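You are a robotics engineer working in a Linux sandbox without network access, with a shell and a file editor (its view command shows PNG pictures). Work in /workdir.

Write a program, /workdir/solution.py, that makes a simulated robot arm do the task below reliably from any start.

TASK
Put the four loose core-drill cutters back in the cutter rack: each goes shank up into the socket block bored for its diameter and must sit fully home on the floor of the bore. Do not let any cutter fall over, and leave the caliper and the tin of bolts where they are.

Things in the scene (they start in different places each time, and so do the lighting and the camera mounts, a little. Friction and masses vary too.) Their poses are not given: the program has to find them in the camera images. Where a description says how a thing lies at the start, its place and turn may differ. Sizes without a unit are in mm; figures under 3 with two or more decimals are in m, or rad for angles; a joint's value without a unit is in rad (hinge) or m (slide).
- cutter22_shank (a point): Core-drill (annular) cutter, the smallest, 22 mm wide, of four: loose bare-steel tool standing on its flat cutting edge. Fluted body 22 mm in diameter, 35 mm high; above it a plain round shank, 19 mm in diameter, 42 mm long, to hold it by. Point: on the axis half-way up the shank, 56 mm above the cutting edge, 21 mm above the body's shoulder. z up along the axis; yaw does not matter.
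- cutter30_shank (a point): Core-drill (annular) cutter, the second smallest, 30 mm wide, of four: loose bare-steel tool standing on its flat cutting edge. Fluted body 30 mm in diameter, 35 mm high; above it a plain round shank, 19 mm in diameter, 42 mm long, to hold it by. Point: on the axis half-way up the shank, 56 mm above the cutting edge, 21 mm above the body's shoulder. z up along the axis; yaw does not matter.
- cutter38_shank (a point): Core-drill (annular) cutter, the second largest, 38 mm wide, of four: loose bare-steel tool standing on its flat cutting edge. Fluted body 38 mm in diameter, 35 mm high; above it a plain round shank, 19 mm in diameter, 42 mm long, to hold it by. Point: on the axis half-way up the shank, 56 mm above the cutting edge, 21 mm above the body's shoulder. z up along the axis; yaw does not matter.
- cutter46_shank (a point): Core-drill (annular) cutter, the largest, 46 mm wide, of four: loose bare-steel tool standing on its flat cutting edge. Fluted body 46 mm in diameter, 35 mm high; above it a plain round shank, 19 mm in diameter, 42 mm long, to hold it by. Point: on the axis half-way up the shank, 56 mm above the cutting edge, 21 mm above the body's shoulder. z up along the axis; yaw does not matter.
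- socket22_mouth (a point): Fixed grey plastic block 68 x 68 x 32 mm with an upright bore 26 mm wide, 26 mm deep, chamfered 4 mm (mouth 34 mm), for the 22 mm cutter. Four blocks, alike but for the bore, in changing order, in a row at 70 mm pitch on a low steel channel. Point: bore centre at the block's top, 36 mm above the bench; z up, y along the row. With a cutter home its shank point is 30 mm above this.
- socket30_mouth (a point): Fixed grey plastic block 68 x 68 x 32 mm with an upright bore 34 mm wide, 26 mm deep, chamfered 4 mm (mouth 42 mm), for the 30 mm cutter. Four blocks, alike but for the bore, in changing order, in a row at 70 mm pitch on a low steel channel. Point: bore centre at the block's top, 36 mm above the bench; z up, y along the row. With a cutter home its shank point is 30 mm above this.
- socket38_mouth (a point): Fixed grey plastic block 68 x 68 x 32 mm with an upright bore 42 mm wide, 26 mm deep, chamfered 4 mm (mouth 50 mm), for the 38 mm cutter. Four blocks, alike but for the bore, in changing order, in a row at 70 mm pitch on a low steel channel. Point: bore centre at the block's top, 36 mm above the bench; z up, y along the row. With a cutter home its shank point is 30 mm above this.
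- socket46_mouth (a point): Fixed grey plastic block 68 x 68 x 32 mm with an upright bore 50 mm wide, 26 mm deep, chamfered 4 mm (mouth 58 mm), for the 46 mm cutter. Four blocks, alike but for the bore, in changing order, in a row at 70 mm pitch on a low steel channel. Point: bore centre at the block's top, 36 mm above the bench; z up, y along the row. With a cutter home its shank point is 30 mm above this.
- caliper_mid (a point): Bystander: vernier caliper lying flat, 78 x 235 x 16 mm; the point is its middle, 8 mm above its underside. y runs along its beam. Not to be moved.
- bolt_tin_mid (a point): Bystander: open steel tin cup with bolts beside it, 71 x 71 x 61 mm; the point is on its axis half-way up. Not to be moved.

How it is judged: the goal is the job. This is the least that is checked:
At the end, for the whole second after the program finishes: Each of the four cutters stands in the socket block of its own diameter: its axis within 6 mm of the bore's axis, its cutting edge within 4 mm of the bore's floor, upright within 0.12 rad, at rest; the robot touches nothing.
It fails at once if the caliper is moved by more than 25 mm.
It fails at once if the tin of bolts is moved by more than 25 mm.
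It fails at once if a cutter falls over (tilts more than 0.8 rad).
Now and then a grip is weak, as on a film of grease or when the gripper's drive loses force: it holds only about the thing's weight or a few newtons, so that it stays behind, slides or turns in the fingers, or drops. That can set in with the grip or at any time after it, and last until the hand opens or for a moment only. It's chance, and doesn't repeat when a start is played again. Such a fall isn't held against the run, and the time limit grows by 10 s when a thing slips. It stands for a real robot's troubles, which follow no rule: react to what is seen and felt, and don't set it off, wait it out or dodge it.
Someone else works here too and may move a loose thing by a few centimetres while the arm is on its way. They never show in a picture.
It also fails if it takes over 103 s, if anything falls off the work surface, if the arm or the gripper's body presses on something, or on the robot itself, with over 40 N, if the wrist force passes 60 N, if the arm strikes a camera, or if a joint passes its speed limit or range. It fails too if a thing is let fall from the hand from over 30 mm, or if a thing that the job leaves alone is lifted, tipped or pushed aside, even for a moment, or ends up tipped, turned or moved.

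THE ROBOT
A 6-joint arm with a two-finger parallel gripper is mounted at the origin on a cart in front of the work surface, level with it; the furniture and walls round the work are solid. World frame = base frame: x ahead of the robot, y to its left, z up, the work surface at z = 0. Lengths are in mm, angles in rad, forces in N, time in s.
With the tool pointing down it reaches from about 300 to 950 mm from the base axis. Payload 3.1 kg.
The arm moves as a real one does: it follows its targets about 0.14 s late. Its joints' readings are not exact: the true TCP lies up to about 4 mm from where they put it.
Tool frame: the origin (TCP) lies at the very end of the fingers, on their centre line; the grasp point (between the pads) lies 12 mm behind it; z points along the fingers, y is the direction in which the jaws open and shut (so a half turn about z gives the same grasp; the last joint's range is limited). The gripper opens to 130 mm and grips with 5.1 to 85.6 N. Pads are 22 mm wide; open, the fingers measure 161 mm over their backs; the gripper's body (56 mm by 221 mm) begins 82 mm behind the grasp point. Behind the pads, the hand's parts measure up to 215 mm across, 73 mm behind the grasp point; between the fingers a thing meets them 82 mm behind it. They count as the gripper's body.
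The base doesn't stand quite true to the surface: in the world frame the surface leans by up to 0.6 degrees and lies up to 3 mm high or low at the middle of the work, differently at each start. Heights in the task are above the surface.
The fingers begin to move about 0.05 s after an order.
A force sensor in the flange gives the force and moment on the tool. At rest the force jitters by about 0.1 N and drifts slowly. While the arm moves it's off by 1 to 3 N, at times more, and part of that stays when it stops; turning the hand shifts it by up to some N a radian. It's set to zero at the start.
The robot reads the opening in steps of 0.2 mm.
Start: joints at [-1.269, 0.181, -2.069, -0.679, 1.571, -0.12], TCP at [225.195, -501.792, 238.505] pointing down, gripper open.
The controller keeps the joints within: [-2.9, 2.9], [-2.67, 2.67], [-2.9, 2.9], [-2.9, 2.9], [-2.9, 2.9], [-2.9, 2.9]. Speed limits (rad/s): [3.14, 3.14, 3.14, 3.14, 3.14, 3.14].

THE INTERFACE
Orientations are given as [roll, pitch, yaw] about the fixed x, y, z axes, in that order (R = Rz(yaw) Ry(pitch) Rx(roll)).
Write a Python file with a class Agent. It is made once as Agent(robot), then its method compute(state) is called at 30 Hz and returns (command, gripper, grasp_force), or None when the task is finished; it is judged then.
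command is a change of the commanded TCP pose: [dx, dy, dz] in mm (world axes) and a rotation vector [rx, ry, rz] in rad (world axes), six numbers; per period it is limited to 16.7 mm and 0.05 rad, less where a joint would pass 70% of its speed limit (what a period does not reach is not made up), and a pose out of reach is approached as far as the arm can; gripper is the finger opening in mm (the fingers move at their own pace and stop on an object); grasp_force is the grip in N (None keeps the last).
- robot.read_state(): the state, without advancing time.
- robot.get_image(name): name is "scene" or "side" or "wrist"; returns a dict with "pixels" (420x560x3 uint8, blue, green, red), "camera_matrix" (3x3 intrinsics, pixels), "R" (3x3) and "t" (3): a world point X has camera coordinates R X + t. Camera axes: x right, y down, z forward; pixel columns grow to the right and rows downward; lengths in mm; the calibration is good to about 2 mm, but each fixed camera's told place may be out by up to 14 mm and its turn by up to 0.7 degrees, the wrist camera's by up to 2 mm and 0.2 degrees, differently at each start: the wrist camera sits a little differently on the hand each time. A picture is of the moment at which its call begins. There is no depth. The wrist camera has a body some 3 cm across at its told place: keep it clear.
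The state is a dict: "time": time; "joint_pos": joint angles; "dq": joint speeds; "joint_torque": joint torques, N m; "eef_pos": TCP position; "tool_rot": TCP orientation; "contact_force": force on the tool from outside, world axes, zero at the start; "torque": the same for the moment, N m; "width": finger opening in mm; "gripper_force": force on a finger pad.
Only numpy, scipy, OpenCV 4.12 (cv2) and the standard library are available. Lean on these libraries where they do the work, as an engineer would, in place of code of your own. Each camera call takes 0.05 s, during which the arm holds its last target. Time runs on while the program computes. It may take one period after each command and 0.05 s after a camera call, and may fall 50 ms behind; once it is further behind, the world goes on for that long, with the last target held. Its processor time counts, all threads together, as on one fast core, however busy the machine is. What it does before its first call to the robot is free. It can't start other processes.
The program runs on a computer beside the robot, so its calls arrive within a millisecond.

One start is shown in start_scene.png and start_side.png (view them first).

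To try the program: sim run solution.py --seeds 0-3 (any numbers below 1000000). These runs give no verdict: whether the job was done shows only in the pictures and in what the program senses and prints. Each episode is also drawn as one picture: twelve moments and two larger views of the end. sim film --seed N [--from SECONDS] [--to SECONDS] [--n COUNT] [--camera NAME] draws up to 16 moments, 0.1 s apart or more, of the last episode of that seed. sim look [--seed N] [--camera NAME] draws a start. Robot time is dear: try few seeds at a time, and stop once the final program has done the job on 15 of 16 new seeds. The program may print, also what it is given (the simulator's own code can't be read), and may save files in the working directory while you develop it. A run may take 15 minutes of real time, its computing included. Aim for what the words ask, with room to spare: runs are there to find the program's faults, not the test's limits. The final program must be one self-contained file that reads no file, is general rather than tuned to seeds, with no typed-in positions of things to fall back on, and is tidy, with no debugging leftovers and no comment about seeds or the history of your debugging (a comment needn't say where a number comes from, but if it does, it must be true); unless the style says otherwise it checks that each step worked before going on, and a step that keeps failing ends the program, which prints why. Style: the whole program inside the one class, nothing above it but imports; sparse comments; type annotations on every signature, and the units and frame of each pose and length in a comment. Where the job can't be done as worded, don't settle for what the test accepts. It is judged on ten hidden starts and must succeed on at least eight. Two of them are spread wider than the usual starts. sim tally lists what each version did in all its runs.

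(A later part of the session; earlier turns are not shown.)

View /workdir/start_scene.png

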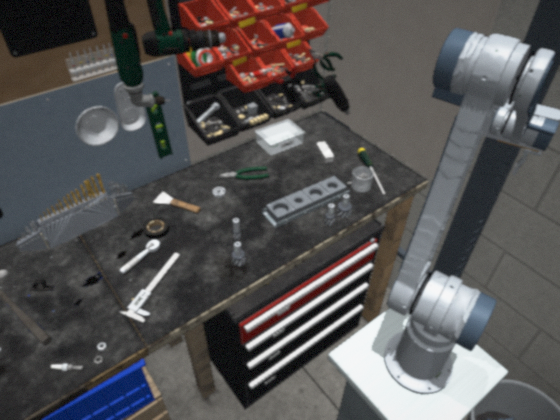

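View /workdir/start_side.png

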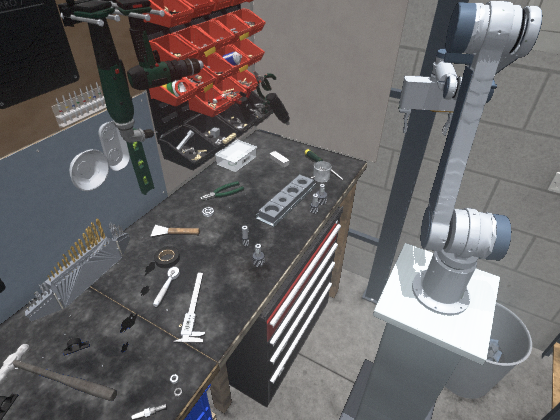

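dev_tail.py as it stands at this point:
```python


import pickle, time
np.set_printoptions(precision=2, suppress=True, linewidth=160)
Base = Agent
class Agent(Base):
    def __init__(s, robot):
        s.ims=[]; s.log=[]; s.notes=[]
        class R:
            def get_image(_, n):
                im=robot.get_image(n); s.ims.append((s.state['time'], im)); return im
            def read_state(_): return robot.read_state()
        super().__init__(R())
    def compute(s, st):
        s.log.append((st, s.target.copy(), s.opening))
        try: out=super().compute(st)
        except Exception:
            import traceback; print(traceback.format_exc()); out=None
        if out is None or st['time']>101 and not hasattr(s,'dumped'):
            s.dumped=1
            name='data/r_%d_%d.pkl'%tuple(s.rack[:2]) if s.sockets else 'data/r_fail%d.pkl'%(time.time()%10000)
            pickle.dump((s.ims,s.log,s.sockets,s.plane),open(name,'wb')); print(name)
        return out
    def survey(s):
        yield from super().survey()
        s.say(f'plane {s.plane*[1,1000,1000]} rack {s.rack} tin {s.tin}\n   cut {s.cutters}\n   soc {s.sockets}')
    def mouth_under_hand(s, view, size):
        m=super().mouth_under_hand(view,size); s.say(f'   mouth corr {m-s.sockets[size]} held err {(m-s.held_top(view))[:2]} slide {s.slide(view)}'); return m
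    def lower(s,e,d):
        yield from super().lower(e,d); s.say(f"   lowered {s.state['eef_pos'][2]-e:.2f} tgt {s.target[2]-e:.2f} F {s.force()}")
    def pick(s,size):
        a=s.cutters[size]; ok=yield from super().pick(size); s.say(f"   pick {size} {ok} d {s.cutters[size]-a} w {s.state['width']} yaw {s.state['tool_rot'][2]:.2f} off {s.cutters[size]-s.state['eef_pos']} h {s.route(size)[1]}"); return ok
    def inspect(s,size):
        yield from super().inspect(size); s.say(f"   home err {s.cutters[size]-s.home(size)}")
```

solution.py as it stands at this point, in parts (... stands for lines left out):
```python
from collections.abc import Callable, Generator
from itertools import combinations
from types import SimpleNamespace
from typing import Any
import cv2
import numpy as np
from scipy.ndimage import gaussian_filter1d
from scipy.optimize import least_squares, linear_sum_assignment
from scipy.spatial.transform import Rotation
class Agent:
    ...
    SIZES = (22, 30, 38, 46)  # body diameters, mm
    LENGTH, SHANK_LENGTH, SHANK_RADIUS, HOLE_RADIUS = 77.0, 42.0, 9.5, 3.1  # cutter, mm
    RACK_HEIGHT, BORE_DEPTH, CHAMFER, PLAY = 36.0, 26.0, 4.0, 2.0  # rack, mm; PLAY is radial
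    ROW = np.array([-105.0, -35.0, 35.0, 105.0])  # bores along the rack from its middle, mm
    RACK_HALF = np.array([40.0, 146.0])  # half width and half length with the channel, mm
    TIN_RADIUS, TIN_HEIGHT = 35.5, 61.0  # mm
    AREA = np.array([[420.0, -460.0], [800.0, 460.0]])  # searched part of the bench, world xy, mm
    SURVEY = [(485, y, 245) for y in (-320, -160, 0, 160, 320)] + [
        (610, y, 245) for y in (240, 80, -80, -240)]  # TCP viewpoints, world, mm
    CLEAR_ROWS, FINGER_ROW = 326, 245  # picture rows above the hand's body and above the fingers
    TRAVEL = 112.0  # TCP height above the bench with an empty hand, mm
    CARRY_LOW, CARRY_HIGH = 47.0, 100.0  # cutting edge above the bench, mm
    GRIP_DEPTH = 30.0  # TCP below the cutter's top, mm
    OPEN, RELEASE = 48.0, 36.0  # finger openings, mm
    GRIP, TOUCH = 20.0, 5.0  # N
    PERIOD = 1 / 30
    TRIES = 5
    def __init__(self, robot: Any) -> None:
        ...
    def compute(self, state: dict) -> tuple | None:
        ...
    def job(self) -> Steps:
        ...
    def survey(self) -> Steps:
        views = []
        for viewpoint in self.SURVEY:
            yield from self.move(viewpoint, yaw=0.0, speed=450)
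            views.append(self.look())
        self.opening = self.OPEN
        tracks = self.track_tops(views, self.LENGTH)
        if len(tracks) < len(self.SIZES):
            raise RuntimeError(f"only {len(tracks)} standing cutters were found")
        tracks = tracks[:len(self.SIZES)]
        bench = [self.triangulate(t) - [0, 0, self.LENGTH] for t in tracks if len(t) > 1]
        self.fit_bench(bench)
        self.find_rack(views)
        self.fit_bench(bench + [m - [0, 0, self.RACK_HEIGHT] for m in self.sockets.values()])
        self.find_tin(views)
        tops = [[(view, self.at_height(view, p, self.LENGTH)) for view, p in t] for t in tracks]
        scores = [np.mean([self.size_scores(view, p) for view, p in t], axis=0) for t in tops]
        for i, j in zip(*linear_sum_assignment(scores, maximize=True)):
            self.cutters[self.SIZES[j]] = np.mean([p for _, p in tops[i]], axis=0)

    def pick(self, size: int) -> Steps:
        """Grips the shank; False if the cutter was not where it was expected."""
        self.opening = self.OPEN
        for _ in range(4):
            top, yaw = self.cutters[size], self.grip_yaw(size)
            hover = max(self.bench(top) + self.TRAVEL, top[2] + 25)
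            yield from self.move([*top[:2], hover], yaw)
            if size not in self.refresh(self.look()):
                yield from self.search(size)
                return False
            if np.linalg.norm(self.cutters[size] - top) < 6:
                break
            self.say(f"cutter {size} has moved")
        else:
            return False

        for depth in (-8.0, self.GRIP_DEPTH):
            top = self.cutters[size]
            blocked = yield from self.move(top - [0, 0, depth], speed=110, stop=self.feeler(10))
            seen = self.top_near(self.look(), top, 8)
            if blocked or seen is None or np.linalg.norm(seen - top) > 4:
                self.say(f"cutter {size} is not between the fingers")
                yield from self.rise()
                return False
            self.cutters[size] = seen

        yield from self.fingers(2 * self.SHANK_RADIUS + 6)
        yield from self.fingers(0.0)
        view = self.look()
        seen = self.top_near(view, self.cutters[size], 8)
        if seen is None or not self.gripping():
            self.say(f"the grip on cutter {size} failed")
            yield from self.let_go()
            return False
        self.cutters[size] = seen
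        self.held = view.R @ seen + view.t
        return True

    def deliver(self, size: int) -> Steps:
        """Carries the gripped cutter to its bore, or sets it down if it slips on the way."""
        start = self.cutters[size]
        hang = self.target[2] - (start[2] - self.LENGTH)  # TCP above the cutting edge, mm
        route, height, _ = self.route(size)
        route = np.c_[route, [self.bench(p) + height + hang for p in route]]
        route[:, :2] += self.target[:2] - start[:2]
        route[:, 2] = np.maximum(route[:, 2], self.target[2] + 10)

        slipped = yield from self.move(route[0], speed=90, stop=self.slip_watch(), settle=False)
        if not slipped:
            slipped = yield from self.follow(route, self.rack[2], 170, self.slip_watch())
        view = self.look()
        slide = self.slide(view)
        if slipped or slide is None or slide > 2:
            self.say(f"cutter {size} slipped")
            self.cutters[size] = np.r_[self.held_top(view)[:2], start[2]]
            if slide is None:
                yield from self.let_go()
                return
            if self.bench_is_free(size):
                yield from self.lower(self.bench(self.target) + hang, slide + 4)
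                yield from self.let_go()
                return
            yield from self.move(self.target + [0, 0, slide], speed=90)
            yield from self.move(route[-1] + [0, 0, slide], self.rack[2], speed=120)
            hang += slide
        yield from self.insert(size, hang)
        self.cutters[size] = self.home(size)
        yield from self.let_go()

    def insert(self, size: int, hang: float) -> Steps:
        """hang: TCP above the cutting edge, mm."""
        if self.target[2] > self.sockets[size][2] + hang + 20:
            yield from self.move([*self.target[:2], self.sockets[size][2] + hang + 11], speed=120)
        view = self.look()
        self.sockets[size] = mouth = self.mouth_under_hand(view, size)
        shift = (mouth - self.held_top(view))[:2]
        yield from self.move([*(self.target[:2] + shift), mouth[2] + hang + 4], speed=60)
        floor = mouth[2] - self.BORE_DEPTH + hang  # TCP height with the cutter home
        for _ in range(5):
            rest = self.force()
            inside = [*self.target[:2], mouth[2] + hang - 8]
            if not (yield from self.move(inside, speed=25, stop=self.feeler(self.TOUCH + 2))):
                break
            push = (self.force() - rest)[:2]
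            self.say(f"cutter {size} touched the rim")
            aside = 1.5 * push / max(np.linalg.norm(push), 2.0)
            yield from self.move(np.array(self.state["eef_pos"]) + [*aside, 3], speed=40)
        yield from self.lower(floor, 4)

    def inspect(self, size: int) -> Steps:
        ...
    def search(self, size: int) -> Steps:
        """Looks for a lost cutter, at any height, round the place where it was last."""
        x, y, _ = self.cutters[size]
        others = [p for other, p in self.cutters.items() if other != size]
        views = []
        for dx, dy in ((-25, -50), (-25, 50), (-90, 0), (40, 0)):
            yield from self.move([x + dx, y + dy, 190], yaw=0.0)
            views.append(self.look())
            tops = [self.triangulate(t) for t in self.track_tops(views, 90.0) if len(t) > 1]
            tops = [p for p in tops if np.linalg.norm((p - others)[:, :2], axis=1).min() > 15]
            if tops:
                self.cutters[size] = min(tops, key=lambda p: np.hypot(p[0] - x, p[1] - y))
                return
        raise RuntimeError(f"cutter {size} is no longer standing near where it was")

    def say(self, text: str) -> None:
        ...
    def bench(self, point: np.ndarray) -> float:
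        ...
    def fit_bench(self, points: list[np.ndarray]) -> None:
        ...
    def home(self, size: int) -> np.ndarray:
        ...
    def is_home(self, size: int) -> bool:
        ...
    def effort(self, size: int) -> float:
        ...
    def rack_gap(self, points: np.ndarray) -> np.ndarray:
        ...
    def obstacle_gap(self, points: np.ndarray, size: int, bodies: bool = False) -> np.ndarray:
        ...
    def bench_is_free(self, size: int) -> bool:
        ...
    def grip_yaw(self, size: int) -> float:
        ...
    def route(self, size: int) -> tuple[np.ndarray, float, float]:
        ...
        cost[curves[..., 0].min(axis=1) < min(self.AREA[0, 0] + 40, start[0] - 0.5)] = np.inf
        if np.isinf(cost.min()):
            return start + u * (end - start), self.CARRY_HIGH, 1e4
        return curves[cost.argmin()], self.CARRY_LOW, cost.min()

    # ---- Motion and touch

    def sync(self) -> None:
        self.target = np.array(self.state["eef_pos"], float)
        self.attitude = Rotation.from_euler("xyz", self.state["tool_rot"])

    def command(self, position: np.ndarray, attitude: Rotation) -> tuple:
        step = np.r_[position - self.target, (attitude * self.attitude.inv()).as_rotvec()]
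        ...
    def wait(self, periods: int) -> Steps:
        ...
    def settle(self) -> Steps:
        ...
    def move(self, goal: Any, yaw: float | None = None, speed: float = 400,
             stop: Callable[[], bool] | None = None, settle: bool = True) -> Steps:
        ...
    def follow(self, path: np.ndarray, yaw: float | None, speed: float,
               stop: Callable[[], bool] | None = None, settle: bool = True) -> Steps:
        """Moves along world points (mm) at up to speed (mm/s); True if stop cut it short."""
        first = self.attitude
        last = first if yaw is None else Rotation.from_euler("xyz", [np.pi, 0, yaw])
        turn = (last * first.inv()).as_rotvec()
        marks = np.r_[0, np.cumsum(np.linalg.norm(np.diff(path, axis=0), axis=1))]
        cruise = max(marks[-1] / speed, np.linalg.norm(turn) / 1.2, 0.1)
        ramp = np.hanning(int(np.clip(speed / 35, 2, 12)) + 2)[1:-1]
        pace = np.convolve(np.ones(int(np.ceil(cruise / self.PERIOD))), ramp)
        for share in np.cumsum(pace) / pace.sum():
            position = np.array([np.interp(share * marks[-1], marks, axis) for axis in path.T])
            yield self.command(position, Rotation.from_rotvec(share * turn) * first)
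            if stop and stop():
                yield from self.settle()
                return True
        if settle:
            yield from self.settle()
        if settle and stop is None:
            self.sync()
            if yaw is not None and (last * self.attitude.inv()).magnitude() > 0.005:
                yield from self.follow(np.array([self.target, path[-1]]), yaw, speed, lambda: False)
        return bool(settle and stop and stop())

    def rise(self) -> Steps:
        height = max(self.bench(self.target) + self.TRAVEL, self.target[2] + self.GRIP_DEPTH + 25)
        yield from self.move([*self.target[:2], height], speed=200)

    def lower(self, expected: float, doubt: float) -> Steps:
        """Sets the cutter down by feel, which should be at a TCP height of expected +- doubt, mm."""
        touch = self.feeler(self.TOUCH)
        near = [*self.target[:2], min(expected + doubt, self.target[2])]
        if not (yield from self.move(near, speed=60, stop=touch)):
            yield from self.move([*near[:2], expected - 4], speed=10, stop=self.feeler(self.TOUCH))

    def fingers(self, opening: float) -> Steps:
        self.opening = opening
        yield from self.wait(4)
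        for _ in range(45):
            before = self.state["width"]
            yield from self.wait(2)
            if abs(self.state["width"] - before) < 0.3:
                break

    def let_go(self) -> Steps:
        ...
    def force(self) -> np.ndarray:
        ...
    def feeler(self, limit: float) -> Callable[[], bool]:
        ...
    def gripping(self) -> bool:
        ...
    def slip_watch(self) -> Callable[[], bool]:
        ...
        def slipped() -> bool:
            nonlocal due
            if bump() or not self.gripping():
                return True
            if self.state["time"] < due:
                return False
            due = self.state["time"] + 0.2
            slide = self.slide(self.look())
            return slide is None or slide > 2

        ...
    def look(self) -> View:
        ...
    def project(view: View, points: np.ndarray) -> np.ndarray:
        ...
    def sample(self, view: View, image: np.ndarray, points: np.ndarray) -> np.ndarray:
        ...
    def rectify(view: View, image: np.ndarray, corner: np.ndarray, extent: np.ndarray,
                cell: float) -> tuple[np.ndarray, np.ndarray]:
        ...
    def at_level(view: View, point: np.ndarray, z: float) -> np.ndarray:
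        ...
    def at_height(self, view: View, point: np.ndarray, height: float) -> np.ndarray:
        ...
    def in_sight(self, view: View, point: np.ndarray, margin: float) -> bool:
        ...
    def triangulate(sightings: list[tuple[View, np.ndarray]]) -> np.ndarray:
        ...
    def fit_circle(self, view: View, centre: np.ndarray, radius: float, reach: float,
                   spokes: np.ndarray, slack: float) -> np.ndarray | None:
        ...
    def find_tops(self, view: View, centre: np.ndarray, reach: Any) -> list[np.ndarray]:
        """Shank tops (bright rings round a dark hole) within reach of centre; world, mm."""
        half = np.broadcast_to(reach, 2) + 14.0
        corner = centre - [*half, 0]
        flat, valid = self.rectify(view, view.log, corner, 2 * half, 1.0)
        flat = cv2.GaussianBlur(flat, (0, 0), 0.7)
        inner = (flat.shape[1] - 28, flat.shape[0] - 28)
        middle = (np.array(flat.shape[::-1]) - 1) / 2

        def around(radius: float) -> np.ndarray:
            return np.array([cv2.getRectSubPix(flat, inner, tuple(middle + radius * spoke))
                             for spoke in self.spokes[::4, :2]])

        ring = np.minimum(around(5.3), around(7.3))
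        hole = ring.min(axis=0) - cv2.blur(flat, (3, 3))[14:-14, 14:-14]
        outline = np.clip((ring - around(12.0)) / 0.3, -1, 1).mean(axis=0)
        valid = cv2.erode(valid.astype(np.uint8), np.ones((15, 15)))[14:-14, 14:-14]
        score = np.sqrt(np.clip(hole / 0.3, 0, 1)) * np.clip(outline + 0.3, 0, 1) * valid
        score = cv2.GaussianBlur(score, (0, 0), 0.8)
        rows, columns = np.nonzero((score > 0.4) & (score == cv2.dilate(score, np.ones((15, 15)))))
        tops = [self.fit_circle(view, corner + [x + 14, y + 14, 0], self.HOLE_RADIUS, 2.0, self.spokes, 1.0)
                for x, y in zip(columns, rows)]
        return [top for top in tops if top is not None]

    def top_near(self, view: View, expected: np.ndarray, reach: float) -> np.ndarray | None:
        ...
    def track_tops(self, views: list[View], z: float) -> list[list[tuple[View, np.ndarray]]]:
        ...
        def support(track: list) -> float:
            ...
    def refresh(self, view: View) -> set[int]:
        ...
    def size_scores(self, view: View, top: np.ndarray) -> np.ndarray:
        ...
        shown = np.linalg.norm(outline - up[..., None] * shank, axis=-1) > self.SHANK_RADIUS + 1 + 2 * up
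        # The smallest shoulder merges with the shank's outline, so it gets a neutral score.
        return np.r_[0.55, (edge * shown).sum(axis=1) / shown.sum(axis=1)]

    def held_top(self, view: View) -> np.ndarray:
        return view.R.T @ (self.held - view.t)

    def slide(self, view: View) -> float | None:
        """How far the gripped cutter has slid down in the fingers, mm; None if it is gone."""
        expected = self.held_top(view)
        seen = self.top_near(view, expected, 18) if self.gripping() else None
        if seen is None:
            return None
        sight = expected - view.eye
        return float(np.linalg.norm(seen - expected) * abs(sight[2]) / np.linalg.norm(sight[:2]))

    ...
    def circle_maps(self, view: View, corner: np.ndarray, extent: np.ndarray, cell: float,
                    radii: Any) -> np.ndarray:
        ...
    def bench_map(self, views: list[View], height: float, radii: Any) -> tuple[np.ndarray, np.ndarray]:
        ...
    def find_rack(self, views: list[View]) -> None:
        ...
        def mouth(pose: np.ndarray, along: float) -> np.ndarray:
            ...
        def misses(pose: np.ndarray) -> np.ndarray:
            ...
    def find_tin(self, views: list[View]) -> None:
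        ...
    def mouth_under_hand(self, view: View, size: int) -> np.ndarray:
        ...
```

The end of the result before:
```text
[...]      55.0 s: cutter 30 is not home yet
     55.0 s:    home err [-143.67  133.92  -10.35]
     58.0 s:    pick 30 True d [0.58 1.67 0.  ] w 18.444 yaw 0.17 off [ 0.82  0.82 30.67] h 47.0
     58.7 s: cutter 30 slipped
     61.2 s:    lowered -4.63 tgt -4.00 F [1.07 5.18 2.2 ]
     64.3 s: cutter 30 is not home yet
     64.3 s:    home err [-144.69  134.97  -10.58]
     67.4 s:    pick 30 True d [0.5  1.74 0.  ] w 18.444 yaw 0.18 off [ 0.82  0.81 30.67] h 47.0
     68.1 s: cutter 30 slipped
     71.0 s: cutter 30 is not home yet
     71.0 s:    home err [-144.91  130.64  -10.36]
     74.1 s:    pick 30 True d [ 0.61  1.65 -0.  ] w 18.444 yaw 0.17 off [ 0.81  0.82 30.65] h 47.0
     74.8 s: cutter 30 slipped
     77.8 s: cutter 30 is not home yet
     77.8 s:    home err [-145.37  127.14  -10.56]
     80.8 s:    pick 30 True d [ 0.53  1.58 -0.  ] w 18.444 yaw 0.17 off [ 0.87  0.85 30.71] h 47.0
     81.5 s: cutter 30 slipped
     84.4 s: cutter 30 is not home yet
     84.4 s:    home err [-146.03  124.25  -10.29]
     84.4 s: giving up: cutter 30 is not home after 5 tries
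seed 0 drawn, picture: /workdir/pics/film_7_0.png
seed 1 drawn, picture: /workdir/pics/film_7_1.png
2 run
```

```bash
cd /workdir; cat > look.py <<'E'
import pickle,sys,cv2,numpy as np
ims,log,*_=pickle.load(open(sys.argv[1],'rb'));a,b=map(float,sys.argv[2:4])
T=[]
for t,im in ims:
    if a<=t<=b:
        p=im['pixels'];p=cv2.imdecode(p,1) if p.ndim<3 else p
        c=cv2.resize(p[170:335,190:360],None,fx=2,fy=2,interpolation=cv2.INTER_CUBIC) if len(sys.argv)<5 else p[:335].copy()
        cv2.putText(c,'%.2f'%t,(3,15),0,.5,(0,255,255));T.append(c)
n=5 if len(sys.argv)<5 else 3
T=T[:n*4];T+=[T[0]*0]*(-len(T)%n)
cv2.imwrite('m.png',np.vstack([np.hstack(T[i:i+n]) for i in range(0,len(T),n)]))
E
python3 look.py data/r_697_-123.pkl 12 29; ls -la data
python3 - <<'E'
import pickle,numpy as np
np.set_printoptions(precision=2, suppress=True, linewidth=160)
ims,log,*_=pickle.load(open('/workdir/data/r_697_-123.pkl','rb'))
for st,tg,o in log:
    if 26.6<st['time']<29 or 19.6<st['time']<21.5: print('%.2f'%st['time'],tg,st['eef_pos'],st['contact_force'],o,'%.1f %.1f'%(st['width'],st['gripper_force']))
E
```

View /workdir/m.png

```text
total 156908
drwxr-xr-x 2 agent agent     4096 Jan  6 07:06 .
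drwxr-xr-x 4 agent agent     4096 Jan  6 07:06 ..
-rw-r--r-- 1 agent agent  7961539 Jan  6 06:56 a0.pkl
-rw-r--r-- 1 agent agent  7961539 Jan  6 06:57 a1.pkl
-rw-r--r-- 1 agent agent  7961539 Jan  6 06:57 a2.pkl
-rw-r--r-- 1 agent agent  7962096 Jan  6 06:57 a3.pkl
-rw-r--r-- 1 agent agent 67108864 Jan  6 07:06 r_652_60.pkl
-rw-r--r-- 1 agent agent 61706226 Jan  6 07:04 r_697_-123.pkl
19.62 [704.72 -87.32  66.07] [703.39 -87.68  66.85] [-4.82 -0.85 -1.5 ] 0.0 18.4 19.9
19.66 [704.72 -87.32  66.07] [703.36 -87.71  66.  ] [-5.35 -0.68 -1.09] 0.0 18.4 19.9
19.69 [704.72 -87.32  66.07] [703.45 -87.73  65.58] [-5.04 -1.43 -0.78] 0.0 18.4 19.9
19.73 [704.72 -87.32  66.07] [703.59 -87.75  65.41] [-5.09 -1.18 -0.47] 0.0 18.4 19.9
19.76 [704.72 -87.32  66.07] [703.7  -87.77  65.38] [-4.99 -1.25 -0.67] 0.0 18.4 19.9
19.79 [704.72 -87.32  66.07] [703.78 -87.79  65.38] [-5.18 -1.17 -0.41] 0.0 18.4 19.9
19.82 [704.72 -87.32  65.9 ] [703.82 -87.8   65.39] [-5.16 -1.26 -0.53] 0.0 18.4 19.9
19.86 [704.72 -87.32  65.57] [703.85 -87.81  65.4 ] [-5.03 -1.33 -0.36] 0.0 18.4 19.9
19.89 [704.72 -87.32  65.24] [703.9  -87.81  65.38] [-5.14 -1.24 -0.34] 0.0 18.4 19.9
19.93 [704.72 -87.32  64.9 ] [703.95 -87.82  65.31] [-4.98 -1.32 -0.26] 0.0 18.4 19.9
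19.96 [704.72 -87.32  64.57] [703.99 -87.84  65.15] [-5.11 -1.25 -0.18] 0.0 18.4 19.9
19.99 [704.72 -87.32  64.24] [703.99 -87.84  64.91] [-4.76 -1.21 -0.14] 0.0 18.4 19.9
20.02 [704.72 -87.32  63.9 ] [703.92 -87.82  64.56] [-4.96 -1.09 -0.46] 0.0 18.4 19.9
20.06 [704.72 -87.32  63.57] [703.86 -87.81  64.19] [-4.82 -1.06 -0.7 ] 0.0 18.4 19.9
20.09 [704.72 -87.32  63.24] [703.82 -87.8   63.82] [-4.77 -0.87 -0.7 ] 0.0 18.4 19.9
20.12 [704.72 -87.32  62.9 ] [703.8  -87.8   63.48] [-5.06 -1.01 -0.5 ] 0.0 18.4 19.9
20.16 [704.72 -87.32  62.57] [703.8  -87.8   63.14] [-4.75 -1.17 -0.67] 0.0 18.4 19.9
20.19 [704.72 -87.32  62.24] [703.8 -87.8  62.8] [-4.8  -1.12 -0.49] 0.0 18.4 19.9
20.23 [704.72 -87.32  61.9 ] [703.8  -87.8   62.46] [-5.25 -1.16 -0.85] 0.0 18.4 19.9
20.26 [704.72 -87.32  61.57] [703.8  -87.8   62.13] [-4.82 -1.23 -0.9 ] 0.0 18.4 19.9
20.29 [704.72 -87.32  61.24] [703.8 -87.8  61.8] [-4.97 -1.4  -0.9 ] 0.0 18.4 19.9
20.32 [704.72 -87.32  60.9 ] [703.8  -87.79  61.45] [-4.74 -1.31 -0.88] 0.0 18.4 19.9
20.36 [704.72 -87.32  60.57] [704.02 -87.83  61.4 ] [-5.05 -1.68  0.27] 0.0 18.4 19.9
20.39 [704.72 -87.32  60.24] [704.24 -87.86  61.37] [-5.42 -1.42  2.74] 0.0 18.4 19.9
20.43 [704.72 -87.32  59.9 ] [704.45 -87.91  61.35] [-5.65 -1.46  3.69] 0.0 18.4 19.9
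20.46 [704.72 -87.32  59.57] [704.65 -87.96  61.32] [-5.89 -1.19  5.18] 0.0 18.4 19.9
20.49 [704.72 -87.32  59.57] [704.87 -88.    61.3 ] [-6.17 -1.19  6.48] 0.0 18.4 19.9
20.52 [704.72 -87.32  59.57] [705.07 -88.04  61.29] [-5.99 -1.28  7.75] 0.0 18.4 19.9
20.56 [704.72 -87.32  59.57] [705.21 -88.07  61.28] [-6.03 -1.12  8.12] 0.0 18.4 19.9
20.59 [704.72 -87.32  59.57] [705.31 -88.1   61.29] [-5.87 -1.04  8.33] 0.0 18.4 19.9
20.62 [704.72 -87.32  59.57] [705.37 -88.11  61.27] [-6.19 -0.82  8.31] 0.0 18.4 19.9
20.66 [704.72 -87.32  59.57] [705.4  -88.13  61.28] [-6.17 -0.96  8.27] 0.0 18.4 19.9
20.69 [704.72 -87.32  59.57] [705.43 -88.12  61.27] [-6.   -1.    8.61] 36.0 18.4 19.9
20.73 [704.72 -87.32  59.57] [705.35 -88.09  61.12] [-4.09 -0.86  1.94] 36.0 19.7 0.0
20.76 [704.72 -87.32  59.57] [704.78 -88.02  60.18] [-5.25 -1.44 -0.64] 36.0 25.0 0.0
20.79 [704.72 -87.32  59.57] [704.38 -87.94  59.52] [-5.26 -1.55 -0.23] 36.0 30.5 0.0
20.82 [704.72 -87.32  59.57] [704.28 -87.87  59.26] [-5.25 -1.51  0.37] 36.0 33.2 0.0
20.86 [704.72 -87.32  59.57] [704.25 -87.89  59.14] [-4.96 -1.61  0.5 ] 36.0 34.7 0.0
20.89 [704.72 -87.32  59.57] [704.23 -87.88  59.07] [-5.15 -1.71  0.34] 36.0 35.3 0.0
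20.93 [704.72 -87.32  59.57] [704.23 -87.86  59.02] [-5.26 -1.26  0.12] 36.0 35.6 0.0
20.96 [704.72 -87.32  59.57] [704.23 -87.88  59.  ] [-5.03 -1.49  0.36] 36.0 35.8 0.0
20.99 [704.72 -87.32  59.57] [704.21 -87.87  58.97] [-5.15 -1.45  0.32] 36.0 35.9 0.0
21.02 [704.72 -87.32  59.57] [704.21 -87.86  58.97] [-5.18 -1.19  0.32] 36.0 35.9 0.0
21.06 [704.72 -87.32  59.57] [704.19 -87.87  58.95] [-5.12 -1.63  0.47] 36.0 35.9 0.0
21.09 [704.72 -87.32  60.1 ] [704.1  -87.84  58.87] [-4.88 -1.5   0.36] 36.0 35.9 0.0
21.12 [704.72 -87.32  62.23] [704.02 -87.82  58.82] [-5.19 -1.35  0.39] 36.0 35.9 0.0
21.16 [704.72 -87.32  66.48] [703.87 -87.81  58.71] [-4.8  -1.57  0.75] 36.0 35.9 0.0
21.19 [704.72 -87.32  72.32] [703.33 -87.68  58.4 ] [-3.94 -1.45  0.36] 36.0 35.9 0.0
21.23 [704.72 -87.32  78.7 ] [702.26 -87.47  58.62] [-4.42 -1.52 -1.79] 36.0 35.9 0.0
21.26 [704.72 -87.32  85.08] [701.37 -87.29  60.54] [-4.12 -1.39 -1.93] 36.0 35.9 0.0
21.29 [704.72 -87.32  91.45] [700.73 -87.14  64.04] [-5.84 -0.29 -2.72] 36.0 35.9 0.0
21.32 [704.72 -87.32  97.83] [700.75 -87.1   69.  ] [-5.19 -1.48 -1.41] 36.0 35.9 0.0
21.36 [704.72 -87.32 104.21] [701.13 -87.19  74.89] [-5.04 -1.21  0.49] 36.0 35.9 0.0
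21.39 [704.72 -87.32 110.05] [701.52 -87.3   81.14] [-5.21 -1.29 -0.59] 36.0 35.9 0.0
21.43 [704.72 -87.32 114.3 ] [701.79 -87.33  87.44] [-4.52 -0.26 -0.74] 36.0 35.9 0.0
21.46 [704.72 -87.32 116.43] [702.02 -87.38  93.67] [-5.54 -1.16 -0.14] 36.0 35.9 0.0
21.49 [704.72 -87.32 116.96] [702.35 -87.47  99.53] [-5.62 -1.29  0.39] 36.0 35.9 0.0
26.62 [ 502.13 -287.1    60.46] [ 502.06 -286.76   72.64] [-5.59 -1.32  0.16] 48.0 48.0 0.0
26.66 [ 502.16 -287.11   57.  ] [ 502.02 -286.73   69.23] [-5.16 -0.27  0.94] 48.0 48.0 0.0
26.69 [ 502.19 -287.12   53.55] [ 502.   -286.73   65.79] [-5.18 -0.75  0.24] 48.0 48.0 0.0
26.73 [ 502.21 -287.13   50.96] [ 502.   -286.73   62.34] [-5.23 -2.01  0.38] 48.0 48.0 0.0
26.76 [ 502.21 -287.13   50.09] [ 501.98 -286.73   58.9 ] [-4.9  -2.13 -0.39] 48.0 48.0 0.0
26.79 [ 502.21 -287.13   50.09] [ 501.87 -286.64   55.63] [-5.42 -1.43 -0.61] 48.0 48.0 0.0
26.82 [ 502.21 -287.13   50.09] [ 501.67 -286.51   52.92] [-5.8  -1.96 -0.89] 48.0 48.0 0.0
26.86 [ 502.21 -287.13   50.09] [ 501.58 -286.44   51.05] [-5.98 -1.48 -0.95] 48.0 48.0 0.0
26.89 [ 502.21 -287.13   50.09] [ 501.65 -286.49   49.97] [-5.39 -1.04 -0.65] 48.0 48.0 0.0
26.93 [ 502.21 -287.13   50.09] [ 501.81 -286.6    49.42] [-5.37 -1.09 -0.24] 48.0 48.0 0.0
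26.96 [ 502.21 -287.13   50.09] [ 501.96 -286.7    49.16] [-5.25 -1.3   0.13] 48.0 48.0 0.0
26.99 [ 502.21 -287.13   50.09] [ 502.07 -286.79   49.06] [-5.32 -1.14  0.02] 48.0 48.0 0.0
27.02 [ 502.21 -287.13   50.09] [ 502.15 -286.85   49.03] [-5.06 -1.32  0.15] 48.0 48.0 0.0
27.11 [ 502.21 -287.13   50.09] [ 502.23 -286.91   49.03] [-4.83 -1.09  0.1 ] 25.0 48.0 0.0
27.14 [ 502.21 -287.13   50.09] [ 502.24 -286.91   49.03] [-4.99 -1.32 -0.08] 25.0 46.9 0.0
27.18 [ 502.21 -287.13   50.09] [ 502.24 -286.92   49.03] [-4.9  -1.13  0.07] 25.0 41.5 0.0
27.21 [ 502.21 -287.13   50.09] [ 502.23 -286.91   49.02] [-5.14 -1.15  0.02] 25.0 34.2 0.0
27.24 [ 502.21 -287.13   50.09] [ 502.22 -286.9    49.01] [-4.95 -0.93  0.17] 25.0 29.6 0.0
27.27 [ 502.21 -287.13   50.09] [ 502.21 -286.9    48.99] [-4.77 -1.13  0.09] 25.0 27.2 0.0
27.31 [ 502.21 -287.13   50.09] [ 502.2  -286.89   48.97] [-4.88 -1.25 -0.07] 25.0 26.1 0.0
27.34 [ 502.21 -287.13   50.09] [ 502.2  -286.89   48.96] [-4.75 -1.11  0.11] 25.0 25.6 0.0
27.38 [ 502.21 -287.13   50.09] [ 502.18 -286.89   48.94] [-4.86 -1.17  0.  ] 25.0 25.3 0.0
27.41 [ 502.21 -287.13   50.09] [ 502.18 -286.88   48.93] [-4.86 -1.29  0.24] 25.0 25.1 0.0
27.44 [ 502.21 -287.13   50.09] [ 502.18 -286.87   48.91] [-4.94 -1.03  0.09] 25.0 25.1 0.0
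27.48 [ 502.21 -287.13   50.09] [ 502.17 -286.87   48.91] [-4.99 -0.97  0.08] 25.0 25.0 0.0
27.51 [ 502.21 -287.13   50.09] [ 502.17 -286.87   48.89] [-4.59 -0.88  0.23] 0.0 25.0 0.0
27.54 [ 502.21 -287.13   50.09] [ 502.17 -286.87   48.89] [-4.71 -1.16  0.06] 0.0 23.9 0.0
27.57 [ 502.21 -287.13   50.09] [ 502.51 -286.34   48.88] [-3.67  0.44 -0.91] 0.0 18.6 10.3
27.61 [ 502.21 -287.13   50.09] [ 502.53 -286.29   48.83] [-4.62 -0.9  -0.59] 0.0 18.4 20.0
27.64 [ 502.21 -287.13   50.09] [ 502.53 -286.34   48.84] [-4.95 -1.09 -0.09] 0.0 18.4 20.0
27.68 [ 502.21 -287.13   50.09] [ 502.52 -286.31   48.83] [-4.95 -0.83 -0.29] 0.0 18.4 20.0
27.76 [ 502.21 -287.13   51.56] [ 502.53 -286.31   48.83] [-4.85 -0.85 -0.28] 0.0 18.4 20.0
27.79 [ 502.21 -287.13   54.5 ] [ 502.52 -286.32   48.83] [-4.84 -1.04 -0.22] 0.0 18.4 20.0
27.82 [ 502.21 -287.13   57.44] [ 502.5  -286.32   48.85] [-4.38 -1.31 -1.36] 0.0 18.4 20.0
27.91 [ 502.21 -287.13   60.37] [ 501.22 -285.9    50.54] [-4.58 -1.65 -3.09] 0.0 18.4 20.0
27.94 [ 502.21 -287.13   63.31] [ 500.92 -285.91   51.83] [-4.92 -2.06 -2.98] 0.0 18.4 20.0
27.98 [ 502.21 -287.13   66.25] [ 500.39 -285.64   53.14] [-5.52 -1.75 -4.15] 0.0 18.4 20.0
28.01 [ 502.21 -287.13   69.19] [ 499.98 -285.42   54.91] [-5.51 -0.84 -4.43] 0.0 18.4 20.0
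28.04 [ 502.21 -287.13   72.13] [ 499.97 -285.45   57.34] [-4.85 -1.18 -3.32] 0.0 18.4 20.0
28.12 [ 502.21 -287.13   75.06] [ 501.02 -286.21   64.84] [-5.01 -0.48 -1.69] 0.0 18.4 20.0
28.16 [ 502.21 -287.13   78.  ] [ 501.43 -286.51   67.2 ] [-4.   -1.65 -3.08] 0.0 18.4 20.0
28.19 [ 502.21 -287.13   80.94] [ 501.42 -286.52   69.18] [-5.   -1.82 -3.74] 0.0 18.4 20.0
28.23 [ 502.21 -287.13   83.88] [ 501.3  -286.42   71.29] [-5.48 -1.29 -3.95] 0.0 18.4 20.0
28.26 [ 502.21 -287.13   86.81] [ 501.28 -286.42   73.73] [-5.86 -1.09 -3.83] 0.0 18.4 20.0
28.34 [ 502.21 -287.13   86.81] [ 501.82 -286.8    80.66] [-4.8  -0.85 -2.09] 0.0 18.4 20.0
28.38 [ 502.21 -287.13   86.81] [ 502.17 -287.06   82.79] [-4.15 -1.26 -1.7 ] 0.0 18.4 20.0
28.41 [ 502.21 -287.13   86.81] [ 502.28 -287.15   84.09] [-4.72 -1.69 -2.06] 0.0 18.4 20.0
28.44 [ 502.21 -287.13   86.81] [ 502.2  -287.09   84.75] [-4.97 -1.37 -2.79] 0.0 18.4 20.0
28.48 [ 502.21 -287.13   86.81] [ 502.05 -286.98   85.02] [-4.97 -1.61 -3.14] 0.0 18.4 20.0
28.51 [ 502.21 -287.13   86.81] [ 501.92 -286.89   85.13] [-4.87 -1.45 -3.21] 0.0 18.4 20.0
28.54 [ 502.21 -287.13   86.81] [ 501.87 -286.8    85.17] [-4.55 -1.56 -3.46] 0.0 18.4 20.0
28.62 [ 502.21 -287.13   86.81] [ 501.87 -286.75   85.23] [-4.62 -1.29 -3.64] 36.0 18.4 20.0
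28.66 [ 502.21 -287.13   86.81] [ 501.91 -286.76   85.28] [-4.83 -1.29 -1.08] 36.0 19.6 0.0
28.69 [ 502.21 -287.13   86.81] [ 502.2  -286.96   85.65] [-4.69 -1.25 -0.18] 36.0 25.0 0.0
28.73 [ 502.21 -287.13   86.81] [ 502.4  -287.09   85.89] [-4.64 -1.16 -0.05] 36.0 30.5 0.0
28.76 [ 502.21 -287.13   86.81] [ 502.45 -287.13   85.97] [-4.7  -1.01 -0.1 ] 36.0 33.2 0.0
28.79 [ 502.21 -287.13   86.81] [ 502.45 -287.11   85.97] [-4.74 -0.91 -0.28] 36.0 34.7 0.0
28.82 [ 502.21 -287.13   86.81] [ 502.45 -287.11   85.97] [-5.04 -0.94 -0.36] 36.0 35.3 0.0
28.86 [ 502.21 -287.13   86.81] [ 502.46 -287.1    85.98] [-4.69 -0.79 -0.21] 36.0 35.6 0.0
28.89 [ 502.21 -287.13   86.81] [ 502.46 -287.09   85.97] [-4.65 -1.06 -0.26] 36.0 35.8 0.0
28.93 [ 502.21 -287.13   86.81] [ 502.46 -287.1    85.98] [-4.78 -1.13 -0.21] 36.0 35.9 0.0
28.96 [ 502.21 -287.13   86.81] [ 502.46 -287.09   85.98] [-4.77 -0.95 -0.37] 36.0 35.9 0.0
28.99 [ 502.21 -287.13   86.81] [ 502.46 -287.09   85.98] [-4.75 -1.12 -0.19] 36.0 35.9 0.0
```

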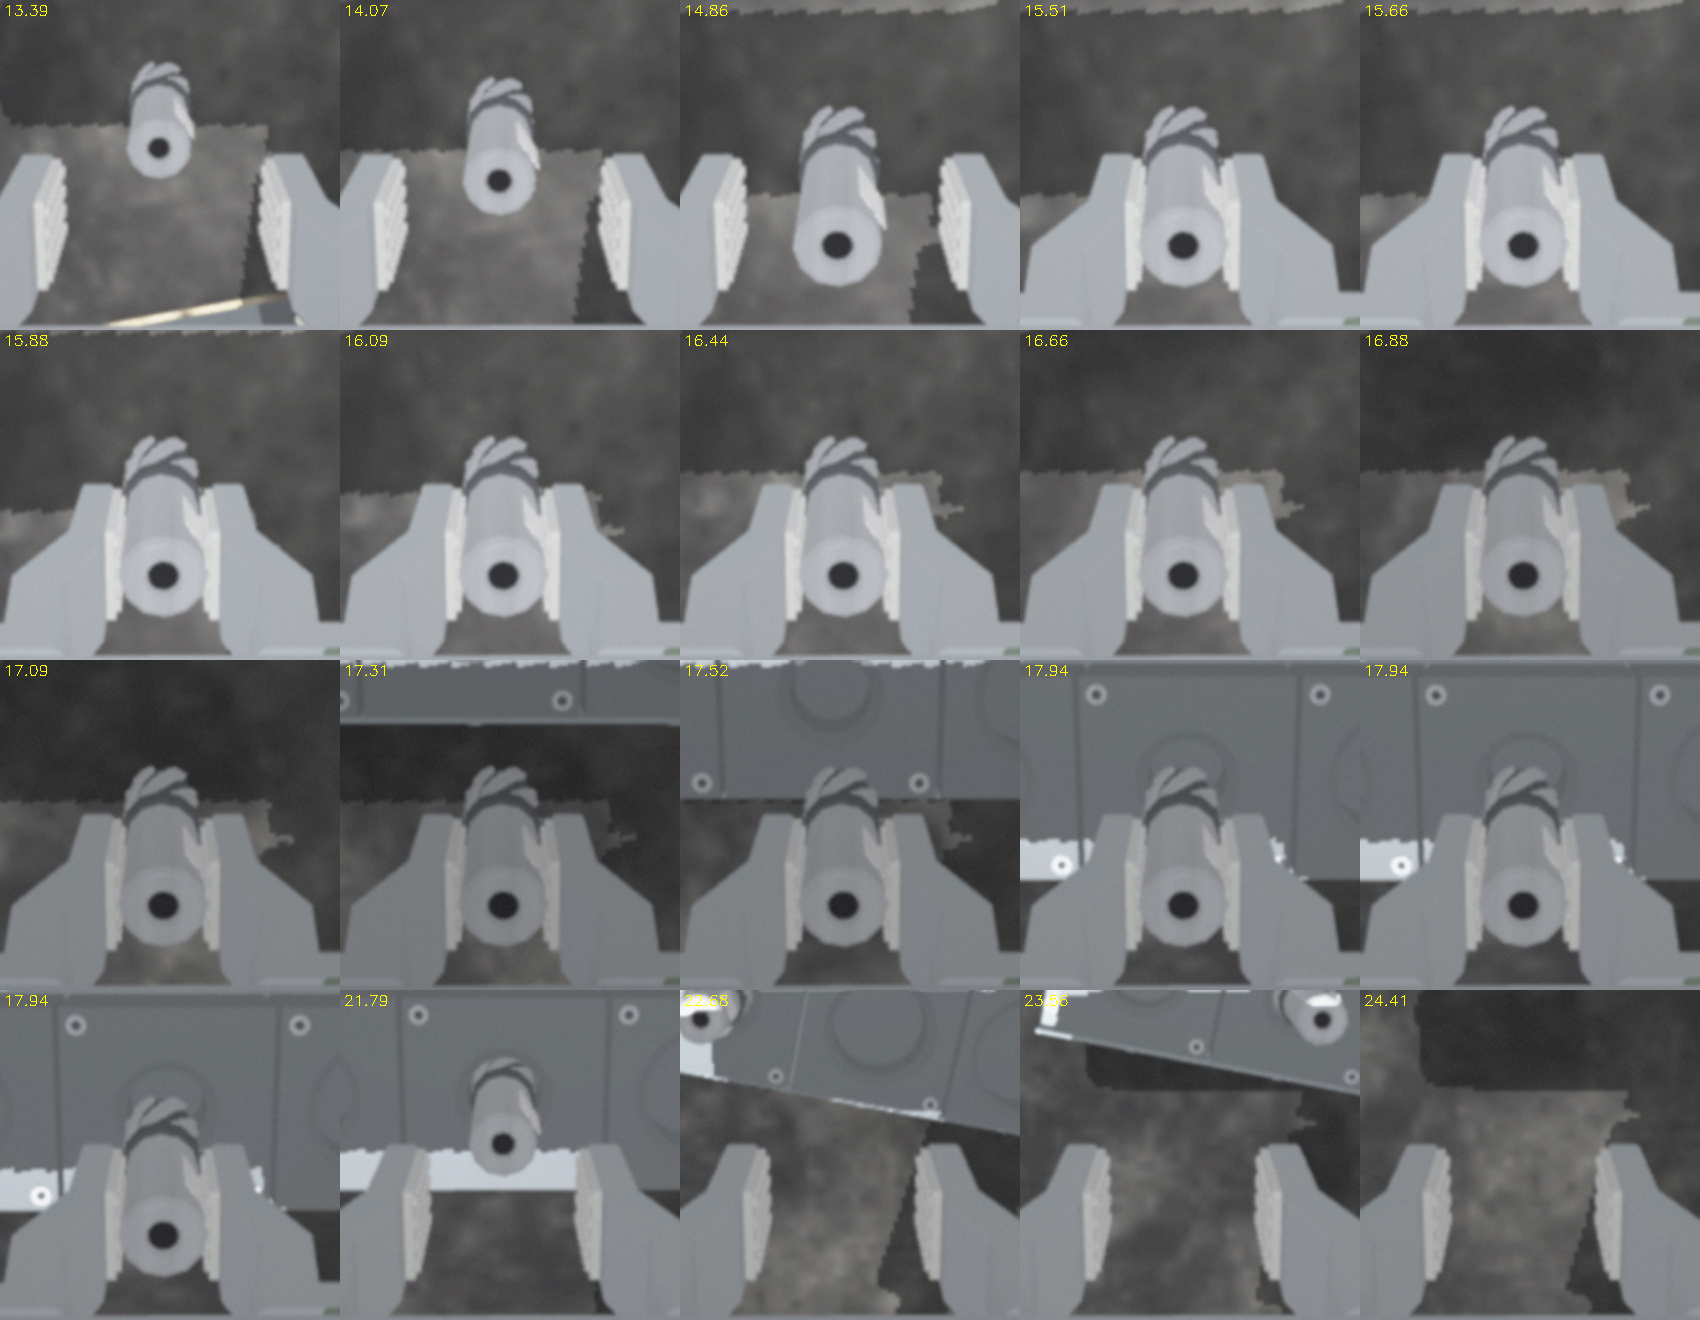

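```bash
cd /workdir; rm data/r_652_60.pkl; python3 - <<'E'
s=open('solution.py').read()
def rep(a,b):
    global s
    assert s.count(a)==1,a
    s=s.replace(a,b)
rep("""        score = np.sqrt(np.clip(hole / 0.3, 0, 1)) * np.clip(outline + 0.3, 0, 1) * valid
        score = cv2.GaussianBlur(score, (0, 0), 0.8)
        rows, columns = np.nonzero((score > 0.4) & (score""","""        score = cv2.GaussianBlur((hole + 0.4 * outline * (hole > 0.1)) * valid, (0, 0), 0.7)
        rows, columns = np.nonzero((score > 0.38) & (score""")
rep("""        hang = self.target[2] - (start[2] - self.LENGTH)""","""        hang = self.position()[2] - (start[2] - self.LENGTH)""")
rep("""        slide = self.slide(view)
        if slipped or slide is None or slide > 2:
            self.say(f"cutter {size} slipped")
            self.cutters[size] = np.r_[self.held_top(view)[:2], start[2]]
            if slide is None:
""","""        slide = self.slide(view)
        if slipped or slide > 2:
            self.say(f"cutter {size} slipped")
            self.cutters[size] = np.r_[self.held_top(view)[:2], start[2]]
            if not self.gripping():
""")
rep("""            slide = self.slide(self.look())
            return slide is None or slide > 2
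""","""            return self.slide(self.look()) > 2
""")
rep('''float | None:
        """How far the gripped cutter has slid down in the fingers, mm; None if it is gone."""''','''float:
        """How far the gripped cutter has slid down in the fingers, mm; all the way if unseen."""''')
rep("""        seen = self.top_near(view, expected, 18) if self.gripping() else None
        if seen is None:
            return None
""","""        seen = self.top_near(view, expected, 18)
        if seen is None:
            return self.GRIP_DEPTH
""")
rep("""        shift = (mouth - self.held_top(view))[:2]
        yield from self.move([*(self.target[:2] + shift), mouth[2] + hang + 4], speed=60)
""","""        goal = (self.position() + mouth - self.held_top(view))[:2]
        for height in (6, 3):
            aim = self.target[:2] + goal - self.position()[:2]
            yield from self.move([*aim, mouth[2] + hang + height], speed=50)
""")
rep("""            if not (yield from self.move(inside, speed=25, stop=self.feeler(self.TOUCH + 2))):""","""            if not (yield from self.probe(inside, 30, self.TOUCH + 2)):""")
rep("""np.array(self.state["eef_pos"]) + [*aside, 3]""","""self.position() + [*aside, 3]""")
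rep("""self.move(top - [0, 0, depth], speed=110, stop=self.feeler(10))""","""self.probe(top - [0, 0, depth], 110, 8)""")
rep("""        self.target = np.array(self.state["eef_pos"], float)
""","""        self.target = self.position()
""")
rep("""    def sync(self)""","""    def position(self) -> np.ndarray:
        return np.array(self.state["eef_pos"], float)

    def sync(self)""")
rep("""        if settle and stop is None:
            self.sync()
            if yaw is not None and (last * self.attitude.inv()).magnitude() > 0.005:
                yield from self.follow(np.array([self.target, path[-1]]), yaw, speed, lambda: False)
        return bool(settle and stop and stop())
""","""        return bool(settle and stop and stop())

    def travel(self, goal: Any, yaw: float) -> Steps:
        \"\"\"Free move to a world point (mm), made up if the arm falls short of it.\"\"\"
        for _ in range(3):
            yield from self.move(goal, yaw, 450)
            turned = Rotation.from_euler("xyz", self.state["tool_rot"]) * self.attitude.inv()
            if np.linalg.norm(self.position() - goal) < 3 and turned.magnitude() < 0.007:
                return
            self.sync()
        raise RuntimeError(f"the arm cannot reach {np.round(goal)}")

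    def probe(self, goal: Any, speed: float, limit: float) -> Steps:
        \"\"\"Moves to a world point (mm); True if a lasting force over limit stops the hand.\"\"\"
        touching = self.feeler(limit)
        for _ in range(4):
            if not (yield from self.move(goal, speed=speed, stop=touching)):
                return False
            if touching():
                break
        return True
""")
rep("""        touch = self.feeler(self.TOUCH)
        near = [*self.target[:2], min(expected + doubt, self.target[2])]
        if not (yield from self.move(near, speed=60, stop=touch)):
            yield from self.move([*near[:2], expected - 4], speed=10, stop=self.feeler(self.TOUCH))
""","""        near = [*self.target[:2], min(expected + doubt, self.target[2])]
        if not (yield from self.probe(near, 50, self.TOUCH)):
            yield from self.probe([*near[:2], expected - 6], 15, self.TOUCH)
""")
rep("self.move(viewpoint, yaw=0.0, speed=450)","self.travel(viewpoint, 0.0)")
rep("self.move([*top[:2], hover], yaw)","self.travel([*top[:2], hover], yaw)")
rep("self.move([x + dx, y + dy, 190], yaw=0.0)","self.travel([x + dx, y + dy, 190], 0.0)")
open('solution.py','w').write(s)
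d=open('dev_tail.py').read()
d=d.replace("pickle.dump((s.ims,","pickle.dump(([(t,dict(i,pixels=cv2.imencode('.png',i['pixels'][:335])[1].ravel())) for t,i in s.ims],")
open('dev_tail.py','w').write(d)
E
cat > off.py <<'E'
import pickle,cv2,numpy as np,sys,importlib
from solution import Agent
np.set_printoptions(precision=2, suppress=True, linewidth=170)
def load(f):
    ims,log,soc,plane=pickle.load(open(f,'rb'))
    class R:
        def get_image(s,n): return s.im
    r=R();a=Agent(r);a.plane=plane;a.sockets=soc;a.state=log[0][0];V=[]
    for t,im in ims:
        if im['pixels'].ndim<3: im['pixels']=cv2.imdecode(im['pixels'],1)
        r.im=im;v=a.look();v.time=t;v.px=im['pixels'];V.append(v)
    return a,V,log
if __name__=='__main__':
    a,V,log=load(sys.argv[1])
    for v in V:
        if float(sys.argv[2])<=v.time<=float(sys.argv[3]):
            st=min(log,key=lambda l:abs(l[0]['time']-v.time))[0]
            z=st['eef_pos'][2]+30 if st['width']<22 else 82
            print('%.2f'%v.time,st['eef_pos'],'%.0f'%st['width'],[a.project(v,p) for p in a.find_tops(v,np.r_[st['eef_pos'][:2],z],20 if st['width']<22 else 200)])
E
python3 off.py data/r_697_-123.pkl 0 45
```

```text
2.23 [ 485.53 -320.8   245.58] 130 [array([232.73, 182.39])]
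3.22 [ 485.71 -160.63  245.13] 130 [array([408.73, 181.49]), array([191.68, 142.27])]
4.23 [484.56  -0.19 245.26] 130 [array([372.64, 140.22]), array([ 76.35, 151.35])]
5.25 [484.38 159.86 245.  ] 130 [array([256.94, 150.28]), array([164.88, 185.1 ])]
6.27 [485.32 320.01 244.87] 130 [array([437.46, 150.42]), array([341.87, 185.03])]
7.22 [610.08 239.21 244.95] 130 [array([340.33, 281.89]), array([254.18, 311.71])]
8.20 [610.56  80.83 244.85] 130 [array([176.81, 282.53])]
9.22 [609.25 -79.84 245.74] 130 [array([282.35, 272.67])]
10.23 [ 610.14 -239.99  244.52] 130 [array([318.19, 306.74])]
13.39 [537.85 -91.35 116.77] 48 [array([269.04, 243.59])]
14.07 [537.72 -90.86  88.72] 48 [array([269.16, 259.98])]
14.86 [537.97 -90.87  50.75] 48 [array([268.21, 292.25])]
15.51 [537.77 -91.26  50.56] 18 [array([271.2 , 292.43])]
15.66 [537.73 -91.26  50.58] 18 [array([271.21, 292.43])]
15.88 [535.9  -90.49  59.74] 18 [array([271.2 , 292.43])]
16.09 [537.19 -90.71  75.68] 18 [array([271.19, 292.41])]
16.44 [541.06 -91.72  96.67] 18 [array([271.21, 292.37])]
16.66 [564.5  -91.07  98.71] 18 [array([271.2 , 292.38])]
16.88 [592.11 -89.37  98.71] 18 [array([271.22, 292.36])]
17.09 [619.66 -88.36  98.79] 18 [array([271.19, 292.34])]
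17.31 [647.25 -87.26  98.9 ] 18 [array([271.22, 292.32])]
17.52 [674.82 -86.6   98.98] 18 [array([271.22, 292.29])]
17.94 [703.38 -86.66  98.6 ] 18 [array([271.2 , 292.31])]
17.94 [703.38 -86.66  98.6 ] 18 [array([271.21, 292.31])]
17.94 [703.38 -86.66  98.6 ] 18 [array([271.19, 292.32])]
21.79 [702.88 -87.57 114.42] 36 [array([271.07, 246.55])]
22.68 [ 679.77 -140.88  191.05] 36 [array([199.81, 184.06])]
23.56 [680.35 -37.22 190.95] 36 [array([340.74, 184.57])]
24.41 [614.3  -90.61 189.91] 36 [array([266.62,  90.59])]
25.59 [ 501.05 -285.85  116.23] 48 [array([270.81, 242.24])]
26.27 [ 502.05 -286.48   86.98] 48 [array([269.73, 261.56])]
27.02 [ 502.15 -286.85   49.03] 48 [array([268.06, 294.09])]
27.68 [ 502.52 -286.31   48.83] 18 [array([270.77, 294.41])]
27.82 [ 502.5  -286.32   48.85] 18 [array([270.8 , 294.41])]
28.04 [ 499.97 -285.45   57.34] 18 [array([270.84, 294.31])]
28.26 [ 501.28 -286.42   73.73] 18 [array([270.84, 294.31])]
28.54 [ 501.87 -286.8    85.17] 18 [array([270.84, 294.32])]
29.73 [ 501.94 -286.61  140.01] 36 [array([258.32, 238.62])]
30.61 [ 473.72 -328.92  190.1 ] 36 [array([203.57, 181.94])]
31.46 [ 475.4  -227.85  190.75] 36 [array([335.7 , 183.86])]
32.34 [ 496.54 -278.58  115.22] 48 [array([267.72, 240.03])]
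33.02 [ 500.52 -278.23   87.03] 48 [array([269.36, 263.67])]
33.77 [ 500.46 -278.11   48.9 ] 48 [array([268.94, 296.31])]
34.42 [ 500.78 -277.59   48.69] 18 [array([270.91, 296.65])]
34.58 [ 500.75 -277.59   48.7 ] 18 [array([270.9 , 296.65])]
34.79 [ 498.56 -276.3    56.84] 18 [array([271.01, 296.58])]
35.01 [ 499.8  -277.34   72.62] 18 [array([270.98, 296.58])]
35.33 [ 500.31 -277.78   83.67] 18 [array([271.01, 296.58])]
36.51 [ 500.29 -277.79  138.49] 36 [array([247.4 , 240.18])]
37.39 [ 472.23 -313.48  190.07] 36 [array([203.01, 181.04])]
38.27 [ 474.14 -211.81  190.67] 36 [array([336.39, 183.43])]
39.16 [ 495.93 -262.94  115.36] 48 [array([267.83, 240.49])]
39.84 [ 499.65 -262.6    87.32] 48 [array([269.3 , 263.63])]
40.62 [ 499.66 -262.46   49.19] 48 [array([268.96, 296.32])]
41.27 [ 499.89 -261.97   48.99] 18 [array([270.87, 296.51])]
41.42 [ 499.86 -261.97   49.  ] 18 [array([270.88, 296.49])]
41.64 [ 497.67 -260.75   57.83] 18 [array([270.98, 296.45])]
41.86 [ 498.95 -261.73   74.38] 18 [array([270.97, 296.45])]
42.17 [ 499.45 -262.13   86.  ] 18 [array([270.99, 296.45])]
43.36 [ 499.54 -262.18  140.9 ] 36 [array([249.27, 239.59])]
44.21 [ 470.89 -298.93  190.  ] 36 [array([202.83, 180.99])]
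```

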